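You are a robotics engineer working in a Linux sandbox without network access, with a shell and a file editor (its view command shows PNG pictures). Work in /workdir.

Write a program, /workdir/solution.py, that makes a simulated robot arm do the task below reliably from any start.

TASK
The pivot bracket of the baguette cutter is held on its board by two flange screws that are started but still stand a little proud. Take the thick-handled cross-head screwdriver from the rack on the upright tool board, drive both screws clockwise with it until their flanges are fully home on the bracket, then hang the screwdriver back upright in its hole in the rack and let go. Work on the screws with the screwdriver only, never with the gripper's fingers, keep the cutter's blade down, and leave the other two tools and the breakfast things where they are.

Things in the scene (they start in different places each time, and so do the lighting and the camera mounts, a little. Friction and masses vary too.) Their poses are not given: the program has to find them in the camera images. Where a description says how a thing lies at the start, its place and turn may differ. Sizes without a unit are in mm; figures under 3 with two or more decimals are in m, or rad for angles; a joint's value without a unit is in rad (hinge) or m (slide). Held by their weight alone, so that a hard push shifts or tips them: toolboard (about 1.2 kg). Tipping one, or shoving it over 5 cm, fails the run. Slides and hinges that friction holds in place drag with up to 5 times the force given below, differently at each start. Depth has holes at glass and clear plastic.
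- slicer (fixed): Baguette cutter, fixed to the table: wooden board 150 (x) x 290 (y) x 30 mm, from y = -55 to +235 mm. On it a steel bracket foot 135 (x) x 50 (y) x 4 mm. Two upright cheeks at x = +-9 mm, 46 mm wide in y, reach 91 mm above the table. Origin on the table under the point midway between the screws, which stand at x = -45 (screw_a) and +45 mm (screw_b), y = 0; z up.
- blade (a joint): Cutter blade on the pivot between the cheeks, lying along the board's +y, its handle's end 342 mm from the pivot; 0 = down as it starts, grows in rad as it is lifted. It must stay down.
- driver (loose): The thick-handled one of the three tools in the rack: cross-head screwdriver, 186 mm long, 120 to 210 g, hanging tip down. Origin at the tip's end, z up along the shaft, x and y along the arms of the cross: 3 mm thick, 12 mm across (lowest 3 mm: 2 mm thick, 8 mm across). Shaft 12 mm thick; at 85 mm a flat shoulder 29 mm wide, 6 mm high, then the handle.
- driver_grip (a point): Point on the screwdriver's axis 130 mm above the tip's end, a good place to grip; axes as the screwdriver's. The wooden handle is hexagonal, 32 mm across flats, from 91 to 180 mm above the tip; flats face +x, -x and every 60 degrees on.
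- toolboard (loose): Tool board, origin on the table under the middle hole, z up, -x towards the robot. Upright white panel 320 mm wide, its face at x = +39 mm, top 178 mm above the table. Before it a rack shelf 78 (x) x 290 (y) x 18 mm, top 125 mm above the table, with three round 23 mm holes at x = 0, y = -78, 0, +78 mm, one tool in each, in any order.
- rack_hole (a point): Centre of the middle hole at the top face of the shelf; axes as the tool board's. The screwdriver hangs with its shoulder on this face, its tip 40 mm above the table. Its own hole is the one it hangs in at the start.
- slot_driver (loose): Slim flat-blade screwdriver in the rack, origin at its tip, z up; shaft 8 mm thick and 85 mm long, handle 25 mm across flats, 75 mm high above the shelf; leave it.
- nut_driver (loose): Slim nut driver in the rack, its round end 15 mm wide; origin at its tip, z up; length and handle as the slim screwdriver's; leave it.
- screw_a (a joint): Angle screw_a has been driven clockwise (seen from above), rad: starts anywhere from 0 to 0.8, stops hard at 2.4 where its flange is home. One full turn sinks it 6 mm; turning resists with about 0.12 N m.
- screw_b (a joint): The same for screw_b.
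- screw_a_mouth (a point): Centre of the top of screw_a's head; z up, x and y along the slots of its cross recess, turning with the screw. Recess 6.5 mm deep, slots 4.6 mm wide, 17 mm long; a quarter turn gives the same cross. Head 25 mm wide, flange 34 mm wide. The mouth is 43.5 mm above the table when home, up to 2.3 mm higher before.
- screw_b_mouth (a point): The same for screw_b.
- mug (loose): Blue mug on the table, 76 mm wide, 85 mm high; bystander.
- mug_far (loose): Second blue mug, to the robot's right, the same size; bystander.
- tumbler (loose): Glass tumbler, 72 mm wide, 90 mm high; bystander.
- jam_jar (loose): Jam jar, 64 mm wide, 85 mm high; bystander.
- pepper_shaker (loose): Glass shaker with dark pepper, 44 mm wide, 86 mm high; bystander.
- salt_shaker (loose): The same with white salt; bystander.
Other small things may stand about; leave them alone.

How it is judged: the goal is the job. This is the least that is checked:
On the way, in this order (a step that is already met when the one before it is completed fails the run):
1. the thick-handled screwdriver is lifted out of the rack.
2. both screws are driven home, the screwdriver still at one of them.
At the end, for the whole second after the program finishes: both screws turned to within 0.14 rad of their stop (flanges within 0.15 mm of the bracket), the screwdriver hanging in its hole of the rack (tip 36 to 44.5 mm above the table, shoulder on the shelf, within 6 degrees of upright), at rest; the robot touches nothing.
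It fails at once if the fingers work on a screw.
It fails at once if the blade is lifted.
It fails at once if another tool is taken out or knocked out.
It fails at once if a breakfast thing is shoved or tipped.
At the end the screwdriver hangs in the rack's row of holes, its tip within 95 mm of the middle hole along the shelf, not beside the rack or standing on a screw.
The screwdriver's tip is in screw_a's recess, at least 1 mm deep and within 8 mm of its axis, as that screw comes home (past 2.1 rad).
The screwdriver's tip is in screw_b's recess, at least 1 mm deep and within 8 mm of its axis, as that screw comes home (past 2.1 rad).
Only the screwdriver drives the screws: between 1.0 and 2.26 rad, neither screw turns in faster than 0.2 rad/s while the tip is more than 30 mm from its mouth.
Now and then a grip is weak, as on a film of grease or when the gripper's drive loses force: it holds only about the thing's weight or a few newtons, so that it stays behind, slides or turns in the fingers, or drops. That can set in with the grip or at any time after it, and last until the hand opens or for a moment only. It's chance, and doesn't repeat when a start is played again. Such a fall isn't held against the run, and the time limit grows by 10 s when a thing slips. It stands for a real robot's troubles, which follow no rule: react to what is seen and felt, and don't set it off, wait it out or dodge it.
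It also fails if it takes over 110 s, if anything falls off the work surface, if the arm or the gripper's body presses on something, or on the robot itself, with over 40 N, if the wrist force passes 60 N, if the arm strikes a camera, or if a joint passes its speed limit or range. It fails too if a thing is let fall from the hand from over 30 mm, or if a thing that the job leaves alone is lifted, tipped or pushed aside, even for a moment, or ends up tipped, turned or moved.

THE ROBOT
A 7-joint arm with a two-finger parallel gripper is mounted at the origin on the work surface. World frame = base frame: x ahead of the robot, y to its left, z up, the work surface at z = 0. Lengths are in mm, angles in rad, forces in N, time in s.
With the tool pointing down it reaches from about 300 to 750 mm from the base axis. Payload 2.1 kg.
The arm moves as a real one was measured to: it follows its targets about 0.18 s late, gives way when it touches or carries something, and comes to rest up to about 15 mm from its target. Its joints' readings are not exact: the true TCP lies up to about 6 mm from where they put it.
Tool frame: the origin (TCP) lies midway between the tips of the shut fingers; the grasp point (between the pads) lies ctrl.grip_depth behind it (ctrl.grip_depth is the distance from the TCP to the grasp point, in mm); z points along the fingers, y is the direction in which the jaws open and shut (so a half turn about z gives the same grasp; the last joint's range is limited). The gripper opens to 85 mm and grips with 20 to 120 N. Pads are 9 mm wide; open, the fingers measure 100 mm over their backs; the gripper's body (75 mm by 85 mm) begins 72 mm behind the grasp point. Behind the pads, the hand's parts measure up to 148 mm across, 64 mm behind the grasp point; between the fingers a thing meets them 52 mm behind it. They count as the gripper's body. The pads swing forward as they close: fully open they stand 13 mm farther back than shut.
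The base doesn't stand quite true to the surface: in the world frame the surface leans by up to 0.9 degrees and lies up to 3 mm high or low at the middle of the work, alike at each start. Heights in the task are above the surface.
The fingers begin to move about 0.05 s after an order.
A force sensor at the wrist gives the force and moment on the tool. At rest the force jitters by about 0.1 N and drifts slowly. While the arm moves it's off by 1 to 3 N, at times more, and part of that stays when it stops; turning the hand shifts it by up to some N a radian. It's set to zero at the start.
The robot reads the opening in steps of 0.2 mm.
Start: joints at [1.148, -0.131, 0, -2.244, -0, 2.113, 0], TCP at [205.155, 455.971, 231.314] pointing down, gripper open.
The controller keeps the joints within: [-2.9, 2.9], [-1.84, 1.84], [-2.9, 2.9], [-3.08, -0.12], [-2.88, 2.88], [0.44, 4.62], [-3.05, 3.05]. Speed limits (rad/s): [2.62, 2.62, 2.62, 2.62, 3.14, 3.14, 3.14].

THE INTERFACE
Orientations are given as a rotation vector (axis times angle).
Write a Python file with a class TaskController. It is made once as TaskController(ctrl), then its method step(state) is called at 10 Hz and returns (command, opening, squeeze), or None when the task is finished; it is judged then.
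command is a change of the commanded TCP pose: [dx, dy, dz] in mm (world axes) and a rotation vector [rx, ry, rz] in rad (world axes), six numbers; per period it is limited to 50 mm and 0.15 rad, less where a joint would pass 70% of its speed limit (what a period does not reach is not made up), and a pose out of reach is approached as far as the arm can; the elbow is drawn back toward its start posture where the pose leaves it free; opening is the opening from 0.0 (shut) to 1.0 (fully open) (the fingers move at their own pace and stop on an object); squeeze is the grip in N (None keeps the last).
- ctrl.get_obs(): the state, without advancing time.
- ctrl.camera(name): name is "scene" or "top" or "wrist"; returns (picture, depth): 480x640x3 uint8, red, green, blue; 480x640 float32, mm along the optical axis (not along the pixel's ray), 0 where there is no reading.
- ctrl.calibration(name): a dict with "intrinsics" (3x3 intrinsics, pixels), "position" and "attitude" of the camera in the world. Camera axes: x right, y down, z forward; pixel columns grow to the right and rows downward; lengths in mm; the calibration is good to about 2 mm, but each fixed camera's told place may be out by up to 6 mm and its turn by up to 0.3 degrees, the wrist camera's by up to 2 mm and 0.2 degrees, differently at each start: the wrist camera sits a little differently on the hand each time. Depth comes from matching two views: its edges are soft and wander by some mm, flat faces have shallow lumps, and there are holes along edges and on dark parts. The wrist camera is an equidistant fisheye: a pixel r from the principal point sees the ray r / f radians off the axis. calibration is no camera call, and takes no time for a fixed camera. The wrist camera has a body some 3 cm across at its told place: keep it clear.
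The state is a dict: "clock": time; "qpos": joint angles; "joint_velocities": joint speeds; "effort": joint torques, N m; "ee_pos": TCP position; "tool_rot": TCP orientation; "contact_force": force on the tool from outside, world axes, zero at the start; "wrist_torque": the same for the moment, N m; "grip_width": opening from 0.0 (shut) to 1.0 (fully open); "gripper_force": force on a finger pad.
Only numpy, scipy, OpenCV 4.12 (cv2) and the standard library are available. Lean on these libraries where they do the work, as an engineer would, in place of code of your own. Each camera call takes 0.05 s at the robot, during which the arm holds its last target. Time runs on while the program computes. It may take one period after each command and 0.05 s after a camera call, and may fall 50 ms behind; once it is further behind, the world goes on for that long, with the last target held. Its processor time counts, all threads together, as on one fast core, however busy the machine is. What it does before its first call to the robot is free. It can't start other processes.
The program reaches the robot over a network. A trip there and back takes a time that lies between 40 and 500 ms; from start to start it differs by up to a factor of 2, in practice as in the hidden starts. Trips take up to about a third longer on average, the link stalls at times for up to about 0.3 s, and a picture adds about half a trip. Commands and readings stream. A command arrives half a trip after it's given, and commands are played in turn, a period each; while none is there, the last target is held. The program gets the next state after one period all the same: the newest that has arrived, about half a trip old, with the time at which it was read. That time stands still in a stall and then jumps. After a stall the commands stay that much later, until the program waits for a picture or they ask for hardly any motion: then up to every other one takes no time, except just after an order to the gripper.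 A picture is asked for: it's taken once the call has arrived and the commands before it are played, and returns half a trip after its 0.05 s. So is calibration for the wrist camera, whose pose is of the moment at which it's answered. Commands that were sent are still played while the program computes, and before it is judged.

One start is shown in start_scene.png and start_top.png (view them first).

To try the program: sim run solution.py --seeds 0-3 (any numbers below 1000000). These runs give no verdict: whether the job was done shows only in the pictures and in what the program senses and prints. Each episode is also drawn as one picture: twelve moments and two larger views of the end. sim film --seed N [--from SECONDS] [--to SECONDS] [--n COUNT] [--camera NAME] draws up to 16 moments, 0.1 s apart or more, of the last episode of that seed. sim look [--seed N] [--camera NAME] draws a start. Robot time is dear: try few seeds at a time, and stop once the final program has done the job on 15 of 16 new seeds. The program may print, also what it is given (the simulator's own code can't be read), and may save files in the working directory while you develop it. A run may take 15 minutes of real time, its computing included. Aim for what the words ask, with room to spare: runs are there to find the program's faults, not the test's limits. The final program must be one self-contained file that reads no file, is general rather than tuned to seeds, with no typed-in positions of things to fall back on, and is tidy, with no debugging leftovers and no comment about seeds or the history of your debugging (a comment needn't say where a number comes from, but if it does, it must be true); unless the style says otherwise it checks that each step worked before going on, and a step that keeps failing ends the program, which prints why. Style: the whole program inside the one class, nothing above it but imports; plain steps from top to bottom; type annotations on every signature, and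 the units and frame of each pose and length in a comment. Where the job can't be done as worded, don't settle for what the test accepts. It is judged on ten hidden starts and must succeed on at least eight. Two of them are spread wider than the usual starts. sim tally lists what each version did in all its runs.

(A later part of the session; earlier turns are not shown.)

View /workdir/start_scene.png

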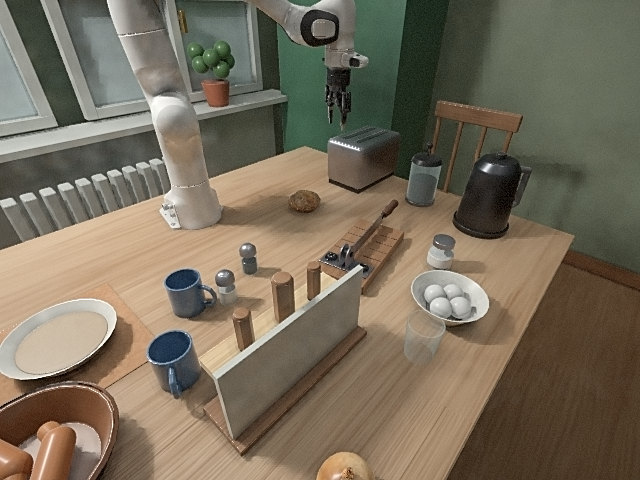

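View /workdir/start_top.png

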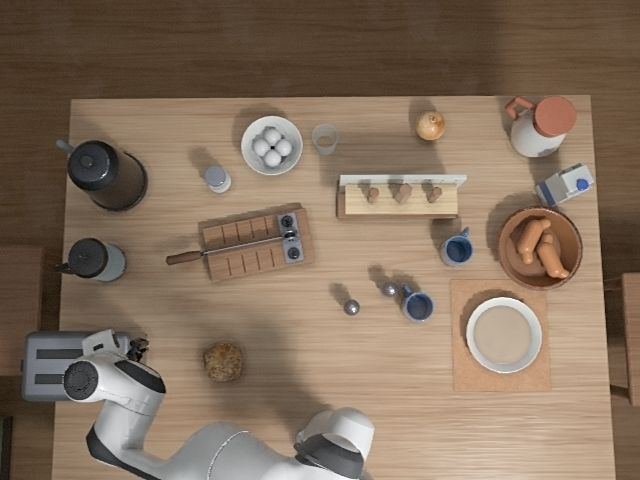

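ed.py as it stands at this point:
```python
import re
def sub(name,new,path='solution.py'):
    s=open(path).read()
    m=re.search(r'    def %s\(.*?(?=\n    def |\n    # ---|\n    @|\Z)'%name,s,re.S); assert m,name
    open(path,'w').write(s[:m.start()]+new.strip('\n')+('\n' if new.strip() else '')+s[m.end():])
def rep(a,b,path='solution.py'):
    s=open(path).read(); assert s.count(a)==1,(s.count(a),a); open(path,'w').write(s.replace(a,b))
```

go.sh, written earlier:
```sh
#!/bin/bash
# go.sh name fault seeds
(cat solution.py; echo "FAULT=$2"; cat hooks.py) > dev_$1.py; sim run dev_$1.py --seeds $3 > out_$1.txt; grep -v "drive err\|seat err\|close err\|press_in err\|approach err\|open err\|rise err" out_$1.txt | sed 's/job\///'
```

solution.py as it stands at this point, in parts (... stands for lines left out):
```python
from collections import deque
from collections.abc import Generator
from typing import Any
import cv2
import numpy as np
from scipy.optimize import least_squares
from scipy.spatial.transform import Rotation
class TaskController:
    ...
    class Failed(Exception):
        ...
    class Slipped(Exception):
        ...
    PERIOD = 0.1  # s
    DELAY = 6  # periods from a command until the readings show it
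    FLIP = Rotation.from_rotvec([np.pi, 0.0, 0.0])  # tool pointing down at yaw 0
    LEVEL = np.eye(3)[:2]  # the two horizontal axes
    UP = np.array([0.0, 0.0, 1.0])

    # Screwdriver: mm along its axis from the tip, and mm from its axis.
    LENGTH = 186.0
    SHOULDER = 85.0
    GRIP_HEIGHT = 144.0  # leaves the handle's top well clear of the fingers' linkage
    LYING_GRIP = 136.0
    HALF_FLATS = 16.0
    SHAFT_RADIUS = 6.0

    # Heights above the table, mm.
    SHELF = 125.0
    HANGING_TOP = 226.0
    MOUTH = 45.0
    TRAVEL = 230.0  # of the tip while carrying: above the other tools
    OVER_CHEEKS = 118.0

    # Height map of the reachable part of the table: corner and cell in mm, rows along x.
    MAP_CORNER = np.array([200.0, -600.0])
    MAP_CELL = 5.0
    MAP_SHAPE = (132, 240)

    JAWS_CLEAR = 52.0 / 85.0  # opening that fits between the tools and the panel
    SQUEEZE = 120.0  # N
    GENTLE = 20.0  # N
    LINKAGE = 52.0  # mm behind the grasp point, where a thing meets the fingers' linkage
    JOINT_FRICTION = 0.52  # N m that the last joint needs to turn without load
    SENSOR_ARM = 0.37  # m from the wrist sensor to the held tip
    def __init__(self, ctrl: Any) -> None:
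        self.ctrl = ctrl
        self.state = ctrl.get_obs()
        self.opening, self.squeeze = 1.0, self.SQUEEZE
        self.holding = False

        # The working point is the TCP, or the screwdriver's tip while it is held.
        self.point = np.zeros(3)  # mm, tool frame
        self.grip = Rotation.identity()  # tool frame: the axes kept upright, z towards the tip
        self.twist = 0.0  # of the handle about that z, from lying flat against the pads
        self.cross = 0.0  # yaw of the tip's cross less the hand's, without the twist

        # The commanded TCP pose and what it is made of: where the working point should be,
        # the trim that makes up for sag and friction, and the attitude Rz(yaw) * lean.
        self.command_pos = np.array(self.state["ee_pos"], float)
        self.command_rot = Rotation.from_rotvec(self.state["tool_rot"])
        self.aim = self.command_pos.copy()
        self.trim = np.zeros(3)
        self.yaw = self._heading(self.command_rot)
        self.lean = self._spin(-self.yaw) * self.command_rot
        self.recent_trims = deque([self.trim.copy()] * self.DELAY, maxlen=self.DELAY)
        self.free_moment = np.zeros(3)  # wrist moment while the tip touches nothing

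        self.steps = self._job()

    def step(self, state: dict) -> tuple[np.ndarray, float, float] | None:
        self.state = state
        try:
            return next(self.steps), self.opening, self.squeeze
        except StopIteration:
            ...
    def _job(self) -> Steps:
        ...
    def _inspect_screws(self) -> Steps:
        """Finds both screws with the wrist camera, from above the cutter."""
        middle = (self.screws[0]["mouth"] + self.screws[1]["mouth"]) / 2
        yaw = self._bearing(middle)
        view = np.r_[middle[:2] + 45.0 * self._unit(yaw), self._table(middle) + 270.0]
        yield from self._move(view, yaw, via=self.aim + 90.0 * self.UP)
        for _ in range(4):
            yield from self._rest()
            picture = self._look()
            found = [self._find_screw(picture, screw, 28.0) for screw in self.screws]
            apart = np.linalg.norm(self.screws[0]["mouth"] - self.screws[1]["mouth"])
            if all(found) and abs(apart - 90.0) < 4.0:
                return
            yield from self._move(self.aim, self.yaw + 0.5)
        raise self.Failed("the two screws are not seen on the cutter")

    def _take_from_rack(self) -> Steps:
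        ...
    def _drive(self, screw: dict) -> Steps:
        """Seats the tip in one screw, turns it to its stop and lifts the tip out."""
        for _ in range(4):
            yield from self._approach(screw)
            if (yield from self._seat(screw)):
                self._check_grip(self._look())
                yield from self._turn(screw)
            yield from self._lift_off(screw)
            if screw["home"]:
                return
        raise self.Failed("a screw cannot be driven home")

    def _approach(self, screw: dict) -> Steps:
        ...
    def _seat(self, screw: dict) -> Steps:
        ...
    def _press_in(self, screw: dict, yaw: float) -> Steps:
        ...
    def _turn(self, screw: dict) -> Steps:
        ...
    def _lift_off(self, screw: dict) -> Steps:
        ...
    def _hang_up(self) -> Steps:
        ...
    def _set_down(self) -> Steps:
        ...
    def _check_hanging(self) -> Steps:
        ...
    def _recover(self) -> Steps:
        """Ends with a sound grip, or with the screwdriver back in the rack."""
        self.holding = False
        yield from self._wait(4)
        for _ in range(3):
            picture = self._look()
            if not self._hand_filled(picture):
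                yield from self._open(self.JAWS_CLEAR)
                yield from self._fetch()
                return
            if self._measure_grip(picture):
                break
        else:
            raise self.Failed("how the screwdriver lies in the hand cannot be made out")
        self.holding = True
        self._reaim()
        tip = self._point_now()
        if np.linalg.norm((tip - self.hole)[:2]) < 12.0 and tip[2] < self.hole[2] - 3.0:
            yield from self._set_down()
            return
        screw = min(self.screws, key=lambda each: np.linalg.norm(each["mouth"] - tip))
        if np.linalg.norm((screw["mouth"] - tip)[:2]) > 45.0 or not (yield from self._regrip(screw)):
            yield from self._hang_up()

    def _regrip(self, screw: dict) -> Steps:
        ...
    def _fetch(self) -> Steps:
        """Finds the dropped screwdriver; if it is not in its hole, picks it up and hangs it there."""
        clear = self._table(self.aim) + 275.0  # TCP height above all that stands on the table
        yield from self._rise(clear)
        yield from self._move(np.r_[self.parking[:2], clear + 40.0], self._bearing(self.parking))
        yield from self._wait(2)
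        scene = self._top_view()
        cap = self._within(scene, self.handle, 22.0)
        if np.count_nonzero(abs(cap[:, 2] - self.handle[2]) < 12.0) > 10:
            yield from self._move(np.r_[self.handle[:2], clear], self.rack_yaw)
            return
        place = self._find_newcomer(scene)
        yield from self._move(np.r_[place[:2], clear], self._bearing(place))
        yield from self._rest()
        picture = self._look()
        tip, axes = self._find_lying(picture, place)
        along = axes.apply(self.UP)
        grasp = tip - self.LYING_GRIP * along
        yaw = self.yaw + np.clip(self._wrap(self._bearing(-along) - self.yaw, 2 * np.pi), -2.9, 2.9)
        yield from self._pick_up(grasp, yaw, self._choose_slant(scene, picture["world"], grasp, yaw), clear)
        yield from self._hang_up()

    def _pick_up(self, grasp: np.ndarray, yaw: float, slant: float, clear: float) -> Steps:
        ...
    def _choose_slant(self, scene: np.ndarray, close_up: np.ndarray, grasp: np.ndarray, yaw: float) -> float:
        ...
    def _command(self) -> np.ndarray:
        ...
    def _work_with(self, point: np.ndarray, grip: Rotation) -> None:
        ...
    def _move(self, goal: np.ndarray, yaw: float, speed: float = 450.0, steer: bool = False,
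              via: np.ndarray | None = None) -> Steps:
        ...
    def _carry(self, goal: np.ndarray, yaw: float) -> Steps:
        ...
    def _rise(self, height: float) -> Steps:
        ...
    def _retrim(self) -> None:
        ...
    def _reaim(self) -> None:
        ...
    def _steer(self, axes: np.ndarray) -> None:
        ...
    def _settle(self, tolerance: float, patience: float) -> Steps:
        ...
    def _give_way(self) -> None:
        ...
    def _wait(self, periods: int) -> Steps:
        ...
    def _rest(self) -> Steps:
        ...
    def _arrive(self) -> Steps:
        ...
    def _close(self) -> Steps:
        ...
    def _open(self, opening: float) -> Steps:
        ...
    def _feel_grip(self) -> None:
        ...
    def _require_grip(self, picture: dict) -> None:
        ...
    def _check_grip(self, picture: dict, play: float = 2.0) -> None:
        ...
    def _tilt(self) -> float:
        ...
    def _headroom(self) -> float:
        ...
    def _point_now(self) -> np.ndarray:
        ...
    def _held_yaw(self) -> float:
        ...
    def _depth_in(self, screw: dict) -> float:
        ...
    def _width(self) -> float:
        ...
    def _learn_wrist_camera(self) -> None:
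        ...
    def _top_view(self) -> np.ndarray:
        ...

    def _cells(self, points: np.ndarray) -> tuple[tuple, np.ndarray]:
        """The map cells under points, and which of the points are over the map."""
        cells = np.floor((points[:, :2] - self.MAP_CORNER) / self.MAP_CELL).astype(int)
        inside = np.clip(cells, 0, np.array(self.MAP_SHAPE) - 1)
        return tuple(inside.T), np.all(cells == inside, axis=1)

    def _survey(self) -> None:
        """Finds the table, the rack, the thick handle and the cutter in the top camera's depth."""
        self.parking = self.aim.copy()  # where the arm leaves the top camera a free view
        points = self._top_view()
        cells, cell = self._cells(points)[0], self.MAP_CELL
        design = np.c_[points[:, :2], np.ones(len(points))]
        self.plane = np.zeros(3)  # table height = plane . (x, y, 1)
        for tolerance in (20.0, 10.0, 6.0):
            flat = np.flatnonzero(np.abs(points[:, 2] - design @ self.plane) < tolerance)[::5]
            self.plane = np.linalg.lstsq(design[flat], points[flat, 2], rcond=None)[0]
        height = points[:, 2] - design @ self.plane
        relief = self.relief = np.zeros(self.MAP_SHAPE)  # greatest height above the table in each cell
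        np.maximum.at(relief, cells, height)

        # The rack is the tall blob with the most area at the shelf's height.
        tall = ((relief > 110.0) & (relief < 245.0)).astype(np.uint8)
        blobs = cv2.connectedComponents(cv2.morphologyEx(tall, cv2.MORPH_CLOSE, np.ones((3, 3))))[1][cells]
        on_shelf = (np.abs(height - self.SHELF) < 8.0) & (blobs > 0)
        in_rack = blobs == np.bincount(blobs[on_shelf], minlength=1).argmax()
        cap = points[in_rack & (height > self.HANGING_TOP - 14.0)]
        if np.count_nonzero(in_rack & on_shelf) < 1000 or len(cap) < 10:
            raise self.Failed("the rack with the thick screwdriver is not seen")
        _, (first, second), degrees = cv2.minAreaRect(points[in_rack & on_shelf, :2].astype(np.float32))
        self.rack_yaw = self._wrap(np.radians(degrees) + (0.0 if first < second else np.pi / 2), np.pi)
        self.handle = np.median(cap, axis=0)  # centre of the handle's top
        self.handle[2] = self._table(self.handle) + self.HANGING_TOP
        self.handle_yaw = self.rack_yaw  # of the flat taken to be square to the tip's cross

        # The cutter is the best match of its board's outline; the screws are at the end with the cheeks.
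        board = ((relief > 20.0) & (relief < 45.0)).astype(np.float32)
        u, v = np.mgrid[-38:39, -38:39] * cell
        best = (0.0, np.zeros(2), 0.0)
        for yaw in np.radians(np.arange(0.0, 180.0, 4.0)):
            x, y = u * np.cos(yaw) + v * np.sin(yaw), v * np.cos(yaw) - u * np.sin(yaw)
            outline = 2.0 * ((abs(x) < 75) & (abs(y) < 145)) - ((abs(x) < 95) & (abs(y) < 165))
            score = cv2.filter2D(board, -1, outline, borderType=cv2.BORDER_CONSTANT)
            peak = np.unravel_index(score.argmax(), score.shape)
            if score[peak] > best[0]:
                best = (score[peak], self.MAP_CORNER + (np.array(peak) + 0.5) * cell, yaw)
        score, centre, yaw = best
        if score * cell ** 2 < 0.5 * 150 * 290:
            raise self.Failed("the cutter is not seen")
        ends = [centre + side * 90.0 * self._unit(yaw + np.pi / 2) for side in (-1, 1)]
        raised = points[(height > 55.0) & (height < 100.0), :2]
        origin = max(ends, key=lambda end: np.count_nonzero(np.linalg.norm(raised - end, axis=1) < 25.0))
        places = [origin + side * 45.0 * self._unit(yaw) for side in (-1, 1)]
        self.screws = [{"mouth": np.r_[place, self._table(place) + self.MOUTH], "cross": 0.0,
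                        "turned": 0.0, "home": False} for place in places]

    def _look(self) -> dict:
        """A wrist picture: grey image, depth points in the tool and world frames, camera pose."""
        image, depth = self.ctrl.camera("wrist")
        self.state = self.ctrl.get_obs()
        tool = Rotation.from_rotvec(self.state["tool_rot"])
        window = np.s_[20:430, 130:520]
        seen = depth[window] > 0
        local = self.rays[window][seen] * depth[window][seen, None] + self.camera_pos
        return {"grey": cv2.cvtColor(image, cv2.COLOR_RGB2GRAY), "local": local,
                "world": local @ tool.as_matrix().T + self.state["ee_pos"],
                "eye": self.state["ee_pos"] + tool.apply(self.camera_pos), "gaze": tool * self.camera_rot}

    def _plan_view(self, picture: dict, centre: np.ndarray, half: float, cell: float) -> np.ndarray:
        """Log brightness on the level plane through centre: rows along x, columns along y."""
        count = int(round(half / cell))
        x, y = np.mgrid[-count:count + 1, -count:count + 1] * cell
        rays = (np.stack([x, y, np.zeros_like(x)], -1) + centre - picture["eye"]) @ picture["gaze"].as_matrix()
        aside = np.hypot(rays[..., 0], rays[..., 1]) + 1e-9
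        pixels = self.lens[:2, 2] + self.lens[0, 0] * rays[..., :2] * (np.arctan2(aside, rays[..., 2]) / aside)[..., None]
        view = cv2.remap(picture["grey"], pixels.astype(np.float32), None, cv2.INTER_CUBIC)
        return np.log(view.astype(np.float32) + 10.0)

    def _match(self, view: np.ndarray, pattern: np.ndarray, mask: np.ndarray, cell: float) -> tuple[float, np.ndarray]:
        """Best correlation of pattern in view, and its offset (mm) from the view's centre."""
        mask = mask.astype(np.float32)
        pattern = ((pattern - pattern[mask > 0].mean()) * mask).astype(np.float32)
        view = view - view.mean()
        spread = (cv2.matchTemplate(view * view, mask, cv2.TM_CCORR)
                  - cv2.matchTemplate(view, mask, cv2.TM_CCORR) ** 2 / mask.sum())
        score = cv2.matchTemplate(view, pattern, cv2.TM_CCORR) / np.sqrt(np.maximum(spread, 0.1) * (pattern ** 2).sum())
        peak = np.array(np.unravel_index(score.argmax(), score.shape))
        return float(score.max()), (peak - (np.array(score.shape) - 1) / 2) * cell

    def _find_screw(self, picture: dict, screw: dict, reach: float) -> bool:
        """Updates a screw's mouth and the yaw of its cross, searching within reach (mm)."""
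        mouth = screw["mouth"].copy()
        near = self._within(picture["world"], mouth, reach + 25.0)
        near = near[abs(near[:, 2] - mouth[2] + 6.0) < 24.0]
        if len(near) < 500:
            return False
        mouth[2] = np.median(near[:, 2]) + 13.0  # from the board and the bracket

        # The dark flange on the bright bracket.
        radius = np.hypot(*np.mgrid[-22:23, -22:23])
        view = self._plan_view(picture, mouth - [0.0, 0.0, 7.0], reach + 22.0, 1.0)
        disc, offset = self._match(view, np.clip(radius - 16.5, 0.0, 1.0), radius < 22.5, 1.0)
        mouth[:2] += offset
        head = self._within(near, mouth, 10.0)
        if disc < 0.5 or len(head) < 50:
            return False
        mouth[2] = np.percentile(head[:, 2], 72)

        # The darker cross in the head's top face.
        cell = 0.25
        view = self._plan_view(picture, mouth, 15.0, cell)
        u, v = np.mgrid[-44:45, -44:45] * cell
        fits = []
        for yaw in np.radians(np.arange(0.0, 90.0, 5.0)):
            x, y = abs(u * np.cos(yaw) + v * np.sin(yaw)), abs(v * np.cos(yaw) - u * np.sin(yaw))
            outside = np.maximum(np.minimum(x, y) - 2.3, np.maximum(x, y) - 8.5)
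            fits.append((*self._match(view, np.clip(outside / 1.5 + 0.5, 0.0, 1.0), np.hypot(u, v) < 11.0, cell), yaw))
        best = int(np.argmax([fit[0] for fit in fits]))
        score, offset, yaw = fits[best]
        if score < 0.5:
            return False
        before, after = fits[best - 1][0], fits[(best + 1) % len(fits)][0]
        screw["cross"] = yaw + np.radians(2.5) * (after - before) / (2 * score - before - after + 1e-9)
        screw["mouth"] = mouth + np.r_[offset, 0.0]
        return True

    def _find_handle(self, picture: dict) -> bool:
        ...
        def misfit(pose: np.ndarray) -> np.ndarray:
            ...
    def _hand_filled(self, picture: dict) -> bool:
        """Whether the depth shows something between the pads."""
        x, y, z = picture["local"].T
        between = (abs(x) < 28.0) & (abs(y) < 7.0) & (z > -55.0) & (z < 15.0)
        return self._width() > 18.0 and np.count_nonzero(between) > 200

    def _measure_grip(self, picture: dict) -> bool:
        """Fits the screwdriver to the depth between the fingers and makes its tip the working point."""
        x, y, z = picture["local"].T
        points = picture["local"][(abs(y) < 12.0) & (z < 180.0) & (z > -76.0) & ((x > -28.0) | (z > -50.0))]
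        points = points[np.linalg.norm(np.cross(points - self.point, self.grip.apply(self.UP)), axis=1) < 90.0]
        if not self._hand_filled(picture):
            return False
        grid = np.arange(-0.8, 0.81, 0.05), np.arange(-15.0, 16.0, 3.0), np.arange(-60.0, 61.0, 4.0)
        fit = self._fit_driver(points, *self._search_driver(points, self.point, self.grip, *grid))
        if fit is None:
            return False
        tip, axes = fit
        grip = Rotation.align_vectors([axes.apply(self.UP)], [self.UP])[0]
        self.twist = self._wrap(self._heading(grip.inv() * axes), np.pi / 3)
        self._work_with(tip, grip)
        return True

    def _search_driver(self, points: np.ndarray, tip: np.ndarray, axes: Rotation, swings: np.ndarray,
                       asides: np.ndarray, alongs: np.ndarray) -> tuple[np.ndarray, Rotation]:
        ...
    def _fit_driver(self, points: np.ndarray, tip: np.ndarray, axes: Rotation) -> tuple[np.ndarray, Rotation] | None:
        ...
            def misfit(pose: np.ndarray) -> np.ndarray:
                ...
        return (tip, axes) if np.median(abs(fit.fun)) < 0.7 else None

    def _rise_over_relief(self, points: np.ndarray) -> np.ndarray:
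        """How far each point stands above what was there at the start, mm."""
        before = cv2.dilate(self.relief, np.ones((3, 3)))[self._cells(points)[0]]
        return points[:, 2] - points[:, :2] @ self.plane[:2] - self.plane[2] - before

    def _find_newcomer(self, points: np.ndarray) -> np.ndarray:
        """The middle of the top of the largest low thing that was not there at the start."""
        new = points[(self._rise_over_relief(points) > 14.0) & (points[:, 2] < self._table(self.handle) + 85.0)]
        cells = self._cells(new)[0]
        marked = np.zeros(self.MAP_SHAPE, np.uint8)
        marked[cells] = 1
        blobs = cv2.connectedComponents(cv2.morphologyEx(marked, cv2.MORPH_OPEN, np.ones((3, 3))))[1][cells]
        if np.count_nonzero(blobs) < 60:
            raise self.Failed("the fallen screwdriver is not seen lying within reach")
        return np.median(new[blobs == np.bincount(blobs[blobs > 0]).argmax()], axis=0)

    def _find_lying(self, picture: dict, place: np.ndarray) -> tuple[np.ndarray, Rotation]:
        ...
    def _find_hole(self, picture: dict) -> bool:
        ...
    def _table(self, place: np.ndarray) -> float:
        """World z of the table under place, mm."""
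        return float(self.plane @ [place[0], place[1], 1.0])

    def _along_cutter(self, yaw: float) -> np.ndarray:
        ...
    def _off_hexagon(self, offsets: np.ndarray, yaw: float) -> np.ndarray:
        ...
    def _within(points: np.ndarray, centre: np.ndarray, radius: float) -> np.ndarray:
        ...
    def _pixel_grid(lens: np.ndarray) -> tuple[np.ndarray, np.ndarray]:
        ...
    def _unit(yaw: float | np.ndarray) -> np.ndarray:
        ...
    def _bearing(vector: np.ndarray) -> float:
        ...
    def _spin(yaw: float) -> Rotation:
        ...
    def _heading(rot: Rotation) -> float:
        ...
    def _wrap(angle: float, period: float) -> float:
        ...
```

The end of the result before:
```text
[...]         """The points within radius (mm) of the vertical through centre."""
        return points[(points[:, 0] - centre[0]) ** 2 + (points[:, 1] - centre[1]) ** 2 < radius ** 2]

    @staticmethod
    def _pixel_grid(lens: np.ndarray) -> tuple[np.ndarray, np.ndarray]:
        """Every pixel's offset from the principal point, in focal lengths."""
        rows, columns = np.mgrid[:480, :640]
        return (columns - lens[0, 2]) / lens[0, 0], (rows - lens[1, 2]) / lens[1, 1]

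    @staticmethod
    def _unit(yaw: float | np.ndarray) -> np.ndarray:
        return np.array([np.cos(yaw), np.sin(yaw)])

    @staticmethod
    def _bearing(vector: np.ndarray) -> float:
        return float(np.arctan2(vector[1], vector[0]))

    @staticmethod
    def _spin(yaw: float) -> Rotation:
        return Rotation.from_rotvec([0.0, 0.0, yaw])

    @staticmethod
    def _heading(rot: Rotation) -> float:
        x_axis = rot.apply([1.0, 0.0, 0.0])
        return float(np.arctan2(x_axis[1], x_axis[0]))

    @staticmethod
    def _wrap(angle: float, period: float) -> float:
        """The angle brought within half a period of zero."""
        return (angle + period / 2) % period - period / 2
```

```bash
cd /workdir; cat > e9.py <<'E'
from ed import *
rep('''        self.steps = self._job()
''','''        # The scene, filled in from the pictures.
        self.plane = np.zeros(3)  # the top camera's table height is plane . (x, y, 1)
        self.table_shift = 0.0  # how much higher the wrist camera finds the table
        self.relief = np.zeros(self.MAP_SHAPE)  # greatest height above the table in each map cell
        self.rack_yaw = 0.0
        self.handle = np.zeros(3)  # centre of the hanging handle's top
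        self.handle_yaw = 0.0  # of the flat that is taken to be square to the tip's cross
        self.hole = np.zeros(3)  # centre of the screwdriver's hole, on the shelf's top face
        self.screws: list[dict] = []  # mouth, yaw of its cross, rad turned so far, whether home
        self.parking = self.aim.copy()  # TCP position that leaves the top camera a free view

        self.steps = self._job()
''')
rep('''            if all(found) and abs(apart - 90.0) < 4.0:
''','''            if all(found) and abs(apart - 90.0) < 4.0:
                self.table_shift = np.mean([screw["mouth"][2] for screw in self.screws]) - middle[2]
                self.handle[2] += self.table_shift
''')
rep("place[1], 1.0])","place[1], 1.0]) + self.table_shift")
s=open('solution.py').read()
a=s.index('    def _survey('); b=s.index("    def _look(")
open('solution.py','w').write(s[:a]+'''    def _survey(self) -> None:
        """Finds the table, the rack, the thick handle and the cutter in the top camera's depth."""
        points = self._top_view()
        design = np.c_[points[:, :2], np.ones(len(points))]
        for tolerance in (20.0, 10.0, 6.0):
            flat = np.flatnonzero(abs(points[:, 2] - design @ self.plane) < tolerance)[::5]
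            self.plane = np.linalg.lstsq(design[flat], points[flat, 2], rcond=None)[0]
        height = points[:, 2] - design @ self.plane
        np.maximum.at(self.relief, self._cells(points)[0], height)
        self._find_rack(points, height)
        self._find_cutter(points, height)

    def _find_rack(self, points: np.ndarray, height: np.ndarray) -> None:
        """The rack is the tall blob with the most area at the shelf's height; the thick handle is its top."""
        tall = ((self.relief > 110.0) & (self.relief < 245.0)).astype(np.uint8)
        labels = cv2.connectedComponents(cv2.morphologyEx(tall, cv2.MORPH_CLOSE, np.ones((3, 3))))[1]
        blobs = labels[self._cells(points)[0]]
        on_shelf = (abs(height - self.SHELF) < 8.0) & (blobs > 0)
        in_rack = blobs == np.bincount(blobs[on_shelf], minlength=1).argmax()
        cap = points[in_rack & (height > self.HANGING_TOP - 14.0)]
        if np.count_nonzero(in_rack & on_shelf) < 1000 or len(cap) < 10:
            raise self.Failed("the rack with the thick screwdriver is not seen")
        _, (first, second), degrees = cv2.minAreaRect(points[in_rack & on_shelf, :2].astype(np.float32))
        self.rack_yaw = self._wrap(np.radians(degrees) + (0.0 if first < second else np.pi / 2), np.pi)
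        self.handle = np.median(cap, axis=0)
        self.handle[2] = self._table(self.handle) + self.HANGING_TOP
        self.handle_yaw = self.rack_yaw  # a first guess, which seating the tip puts right

    def _find_cutter(self, points: np.ndarray, height: np.ndarray) -> None:
        """The cutter is the best match of its board's outline; the screws are at the end with the cheeks."""
        board = ((self.relief > 20.0) & (self.relief < 45.0)).astype(np.float32)
        u, v = np.mgrid[-38:39, -38:39] * self.MAP_CELL
        fits = []
        for yaw in np.radians(np.arange(0.0, 180.0, 4.0)):
            x, y = abs(u * np.cos(yaw) + v * np.sin(yaw)), abs(v * np.cos(yaw) - u * np.sin(yaw))
            outline = 2.0 * ((x < 75.0) & (y < 145.0)) - ((x < 95.0) & (y < 165.0))
            score = cv2.filter2D(board, -1, outline, borderType=cv2.BORDER_CONSTANT)
            peak = np.array(np.unravel_index(score.argmax(), score.shape))
            fits.append((score.max(), self.MAP_CORNER + (peak + 0.5) * self.MAP_CELL, yaw))
        score, centre, yaw = max(fits, key=lambda fit: fit[0])
        if score * self.MAP_CELL ** 2 < 0.5 * 150.0 * 290.0:
            raise self.Failed("the cutter is not seen")
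        ends = [centre + side * 90.0 * self._unit(yaw + np.pi / 2) for side in (-1, 1)]
        raised = points[(height > 55.0) & (height < 100.0)]
        origin = max(ends, key=lambda end: len(self._within(raised, end, 25.0)))
        for side in (-1, 1):
            place = origin + side * 45.0 * self._unit(yaw)
            mouth = np.r_[place, self._table(place) + self.MOUTH]
            self.screws.append({"mouth": mouth, "cross": 0.0, "turned": 0.0, "home": False})

'''+s[b:])
rep('''        pixels = self.lens[:2, 2] + self.lens[0, 0] * rays[..., :2] * (np.arctan2(aside, rays[..., 2]) / aside)[..., None]
''','''        scale = self.lens[0, 0] * np.arctan2(aside, rays[..., 2]) / aside
        pixels = self.lens[:2, 2] + rays[..., :2] * scale[..., None]
''')
rep('''        score = cv2.matchTemplate(view, pattern, cv2.TM_CCORR) / np.sqrt(np.maximum(spread, 0.1) * (pattern ** 2).sum())
''','''        score = cv2.matchTemplate(view, pattern, cv2.TM_CCORR)
        score /= np.sqrt(np.maximum(spread, 0.1) * (pattern ** 2).sum())
''')
rep('''            fits.append((*self._match(view, np.clip(outside / 1.5 + 0.5, 0.0, 1.0), np.hypot(u, v) < 11.0, cell), yaw))
''','''            pattern = np.clip(outside / 1.5 + 0.5, 0.0, 1.0)
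            fits.append((*self._match(view, pattern, np.hypot(u, v) < 11.0, cell), yaw))
''')
rep('''        x, y, z = picture["local"].T
        points = picture["local"][(abs''','''        if not self._hand_filled(picture):
            return False
        x, y, z = picture["local"].T
        points = picture["local"][(abs''')
rep('''< 90.0]
        if not self._hand_filled(picture):
            return False
''','''< 90.0]
''')
rep('''            if screw["home"]:
                return
''','''            if screw["home"]:
                print(f"A screw is at its stop after about {screw['turned']:.1f} rad.")
                return
''')
rep("    LYING_GRIP = 136.0","    LYING_GRIP = 136.0  # where it is picked up after a fall")
rep("    OVER_CHEEKS = 118.0","    OVER_CHEEKS = 118.0  # of the tip between the two screws")
rep("    MOUTH = 45.0","    MOUTH = 45.0  # of a screw that still stands proud")
rep("    HANGING_TOP = 226.0","    HANGING_TOP = 226.0  # of the thick handle in the rack")
rep("self.grip = Rotation.identity()  # tool frame: the axes kept upright, z towards the tip","self.grip = Rotation.identity()  # tool frame: the axes whose z is kept pointing down")
rep('''    def _find_newcomer(self, points: np.ndarray) -> np.ndarray:
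        """The middle of the top of the largest low thing that was not there at the start."""
        new = points[(self._rise_over_relief(points) > 14.0) & (points[:, 2] < self._table(self.handle) + 85.0)]
''','''    def _find_newcomer(self, points: np.ndarray) -> np.ndarray:
        """The middle of the top of the largest low thing that was not there at the start."""
        low = points[:, 2] < self._table(self.handle) + 85.0
        new = points[low & (self._rise_over_relief(points) > 14.0)]
''')
rep('''if np.count_nonzero(abs(cap[:, 2] - self.handle[2]) < 12.0) > 10:''','''if np.count_nonzero(abs(cap[:, 2] - self.handle[2] + self.table_shift) < 14.0) > 10:''')
E
python3 e9.py; awk 'length>120' solution.py; cat > sm.sh <<'E'
grep "^seed.*:\|peaks\|TRUTH\|JOB\|Recover\|Stopped\|seat \|turn [TF]\|FAULT\|False\|Error\|lying\|slant\|hole " $1
E
./go.sh n "None" 100-103 >/dev/null; sh sm.sh out_n.txt; ./go.sh e "('lift_off',0,32.4,999)" 15 >o3; sh sm.sh o3
```

```text
seed 100: ran (58.34 s, 0.51 s of it while the program computed)
  peaks (forces smoothed over 0.04 s; joint_speed as a share of its limit): {'wrist_N': 8.63, 'joint_speed': 0.45}
    17.7 job/drive/seat/seat err [ 3.24 -1.38  1.77] w 29.6 gf 118 q7 -1.80
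       seat True [ 0.61  0.9  -6.68] cross -30.0
       turn True 2.34 2.35 tz med/max [0.18 0.61] at [ 0.42  0.75 -6.86] [ 1.12 -0.32 -8.36] wmax 29.6
    33.5 job/drive/seat/seat err [ 0.37 -5.87  5.99] w 29.6 gf 119 q7 -0.98
       seat True [ 0.13  0.55 -6.81] cross -30.0
       turn True 2.39 2.44 tz med/max [0.2  0.58] at [-0.16  0.81 -7.08] [-1.2   0.48 -8.61] wmax 29.6
       hole True [-0.32 -4.8   0.61]
    JOB END 54.0 handle-hole [  1.33  -2.03 100.33]
    TRUTH short of home, deg [True, True] [0.6, 1.1]
seed 101: ran (60.23 s, 0.51 s of it while the program computed)
  peaks (forces smoothed over 0.04 s; joint_speed as a share of its limit): {'wrist_N': 13.07, 'joint_speed': 0.42}
    18.6 job/drive/seat/seat err [ 2.6  -2.68  4.11] w 29.4 gf 118 q7 -1.57
       seat True [ 0.61  0.06 -7.47] cross 30.0
       turn True 2.51 2.41 tz med/max [0.18 0.54] at [ 1.32  0.34 -7.58] [-0.    0.07 -9.26] wmax 29.4
    35.3 job/drive/seat/seat err [-0.07  0.87  4.38] w 29.4 gf 118 q7 -2.00
       seat True [ 0.98  0.52 -7.74] cross 30.0
       turn True 2.1 1.96 tz med/max [0.18 0.57] at [ 0.87  0.42 -7.91] [ 0.98  0.32 -9.09] wmax 29.4
       hole True [-0.41 -1.62  1.27]
    JOB END 56.2 handle-hole [  0.19  -2.07 100.35]
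    TRUTH short of home, deg [True, True] [0.6, -0.7]
seed 102: ran (58.59 s, 0.5 s of it while the program computed)
  peaks (forces smoothed over 0.04 s; joint_speed as a share of its limit): {'wrist_N': 13.33, 'joint_speed': 0.55}
    20.0 job/drive/seat/seat err [ 0.86 -0.08  4.92] w 29.6 gf 118 q7 -1.52
       seat True [ 0.38 -0.17 -5.88] cross 30.0
       turn True 2.43 2.25 tz med/max [0.18 0.55] at [ 0.86 -0.22 -7.74] [-1.26  2.35 -9.22] wmax 29.6
    33.8 job/drive/seat/seat err [0.48 1.99 4.61] w 29.6 gf 118 q7 -1.00
       seat True [ 0.84  0.13 -7.5 ] cross 30.0
       turn True 2.64 2.53 tz med/max [0.18 0.54] at [ 0.71 -0.51 -7.6 ] [-0.45  3.43 -9.27] wmax 29.6
       hole True [ 0.56 -4.62  1.24]
    JOB END 54.9 handle-hole [  2.39   0.52 100.33]
    TRUTH short of home, deg [True, True] [-0.9, -0.3]
seed 103: ran (60.23 s, 0.51 s of it while the program computed)
  peaks (forces smoothed over 0.04 s; joint_speed as a share of its limit): {'wrist_N': 8.93, 'joint_speed': 0.57}
    19.5 job/drive/seat/seat err [3.09 0.6  2.32] w 29.6 gf 118 q7 -1.25
       seat True [-0.26 -0.36 -6.65] cross 30.0
       turn True 2.29 2.31 tz med/max [0.18 0.58] at [ 0.27 -0.19 -7.84] [ 1.16 -0.01 -9.36] wmax 29.6
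    33.3 job/drive/seat/seat err [0.87 2.39 3.36] w 29.4 gf 118 q7 -0.56
       seat True [ 0.67 -0.49 -7.77] cross 30.0
       turn True 2.41 2.43 tz med/max [0.18 0.59] at [ 0.69 -0.9  -7.83] [ 0.24 -0.26 -9.45] wmax 29.6
       hole True [-0.44 -3.21  1.53]
    JOB END 56.0 handle-hole [  0.96  -1.62 100.18]
    TRUTH short of home, deg [True, True] [-0.1, 0.8]
seed 100 drawn, picture: /workdir/pics/film_31_100.png
seed 101 drawn, picture: /workdir/pics/film_31_101.png
seed 102 drawn, picture: /workdir/pics/film_31_102.png
seed 103 drawn, picture: /workdir/pics/film_31_103.png
seed 15: ran (94.77 s, 0.59 s of it while the program computed)
  peaks (forces smoothed over 0.04 s; joint_speed as a share of its limit): {'wrist_N': 12.64, 'joint_speed': 0.61}
       seat True [ 1.95  0.34 -7.64] cross 30.0
       turn True 2.29 2.18 tz med/max [0.18 0.58] at [ 0.55 -0.46 -7.6 ] [-4.42  0.64 -9.04] wmax 29.4
    >>> FAULT 27.6417 drive/lift_off/move
    Recovering: the screwdriver has moved in the fingers.
       lying [336.57 307.09  32.65] [336.46 162.12  20.09] [-0.09 -1.    0.01]
       slant 0.8 (array([349.06, 297.53,  19.05]), np.float64(1.4780338298834184))
       hole True [-0.24  1.45  0.92]
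       seat True [ 0.17  1.44 -6.52] cross 30.0
       turn True 2.69 2.72 tz med/max [0.17 0.59] at [ 1.23  0.26 -7.36] [-3.47 -2.79 -9.02] wmax 29.6
       hole True [-2.3   0.5   1.13]
    JOB END 90.7 handle-hole [  2.4   -0.47 100.31]
    TRUTH short of home, deg [True, True] [4.2, 0.3]
seed 15 drawn, picture: /workdir/pics/film_32_15.png
```

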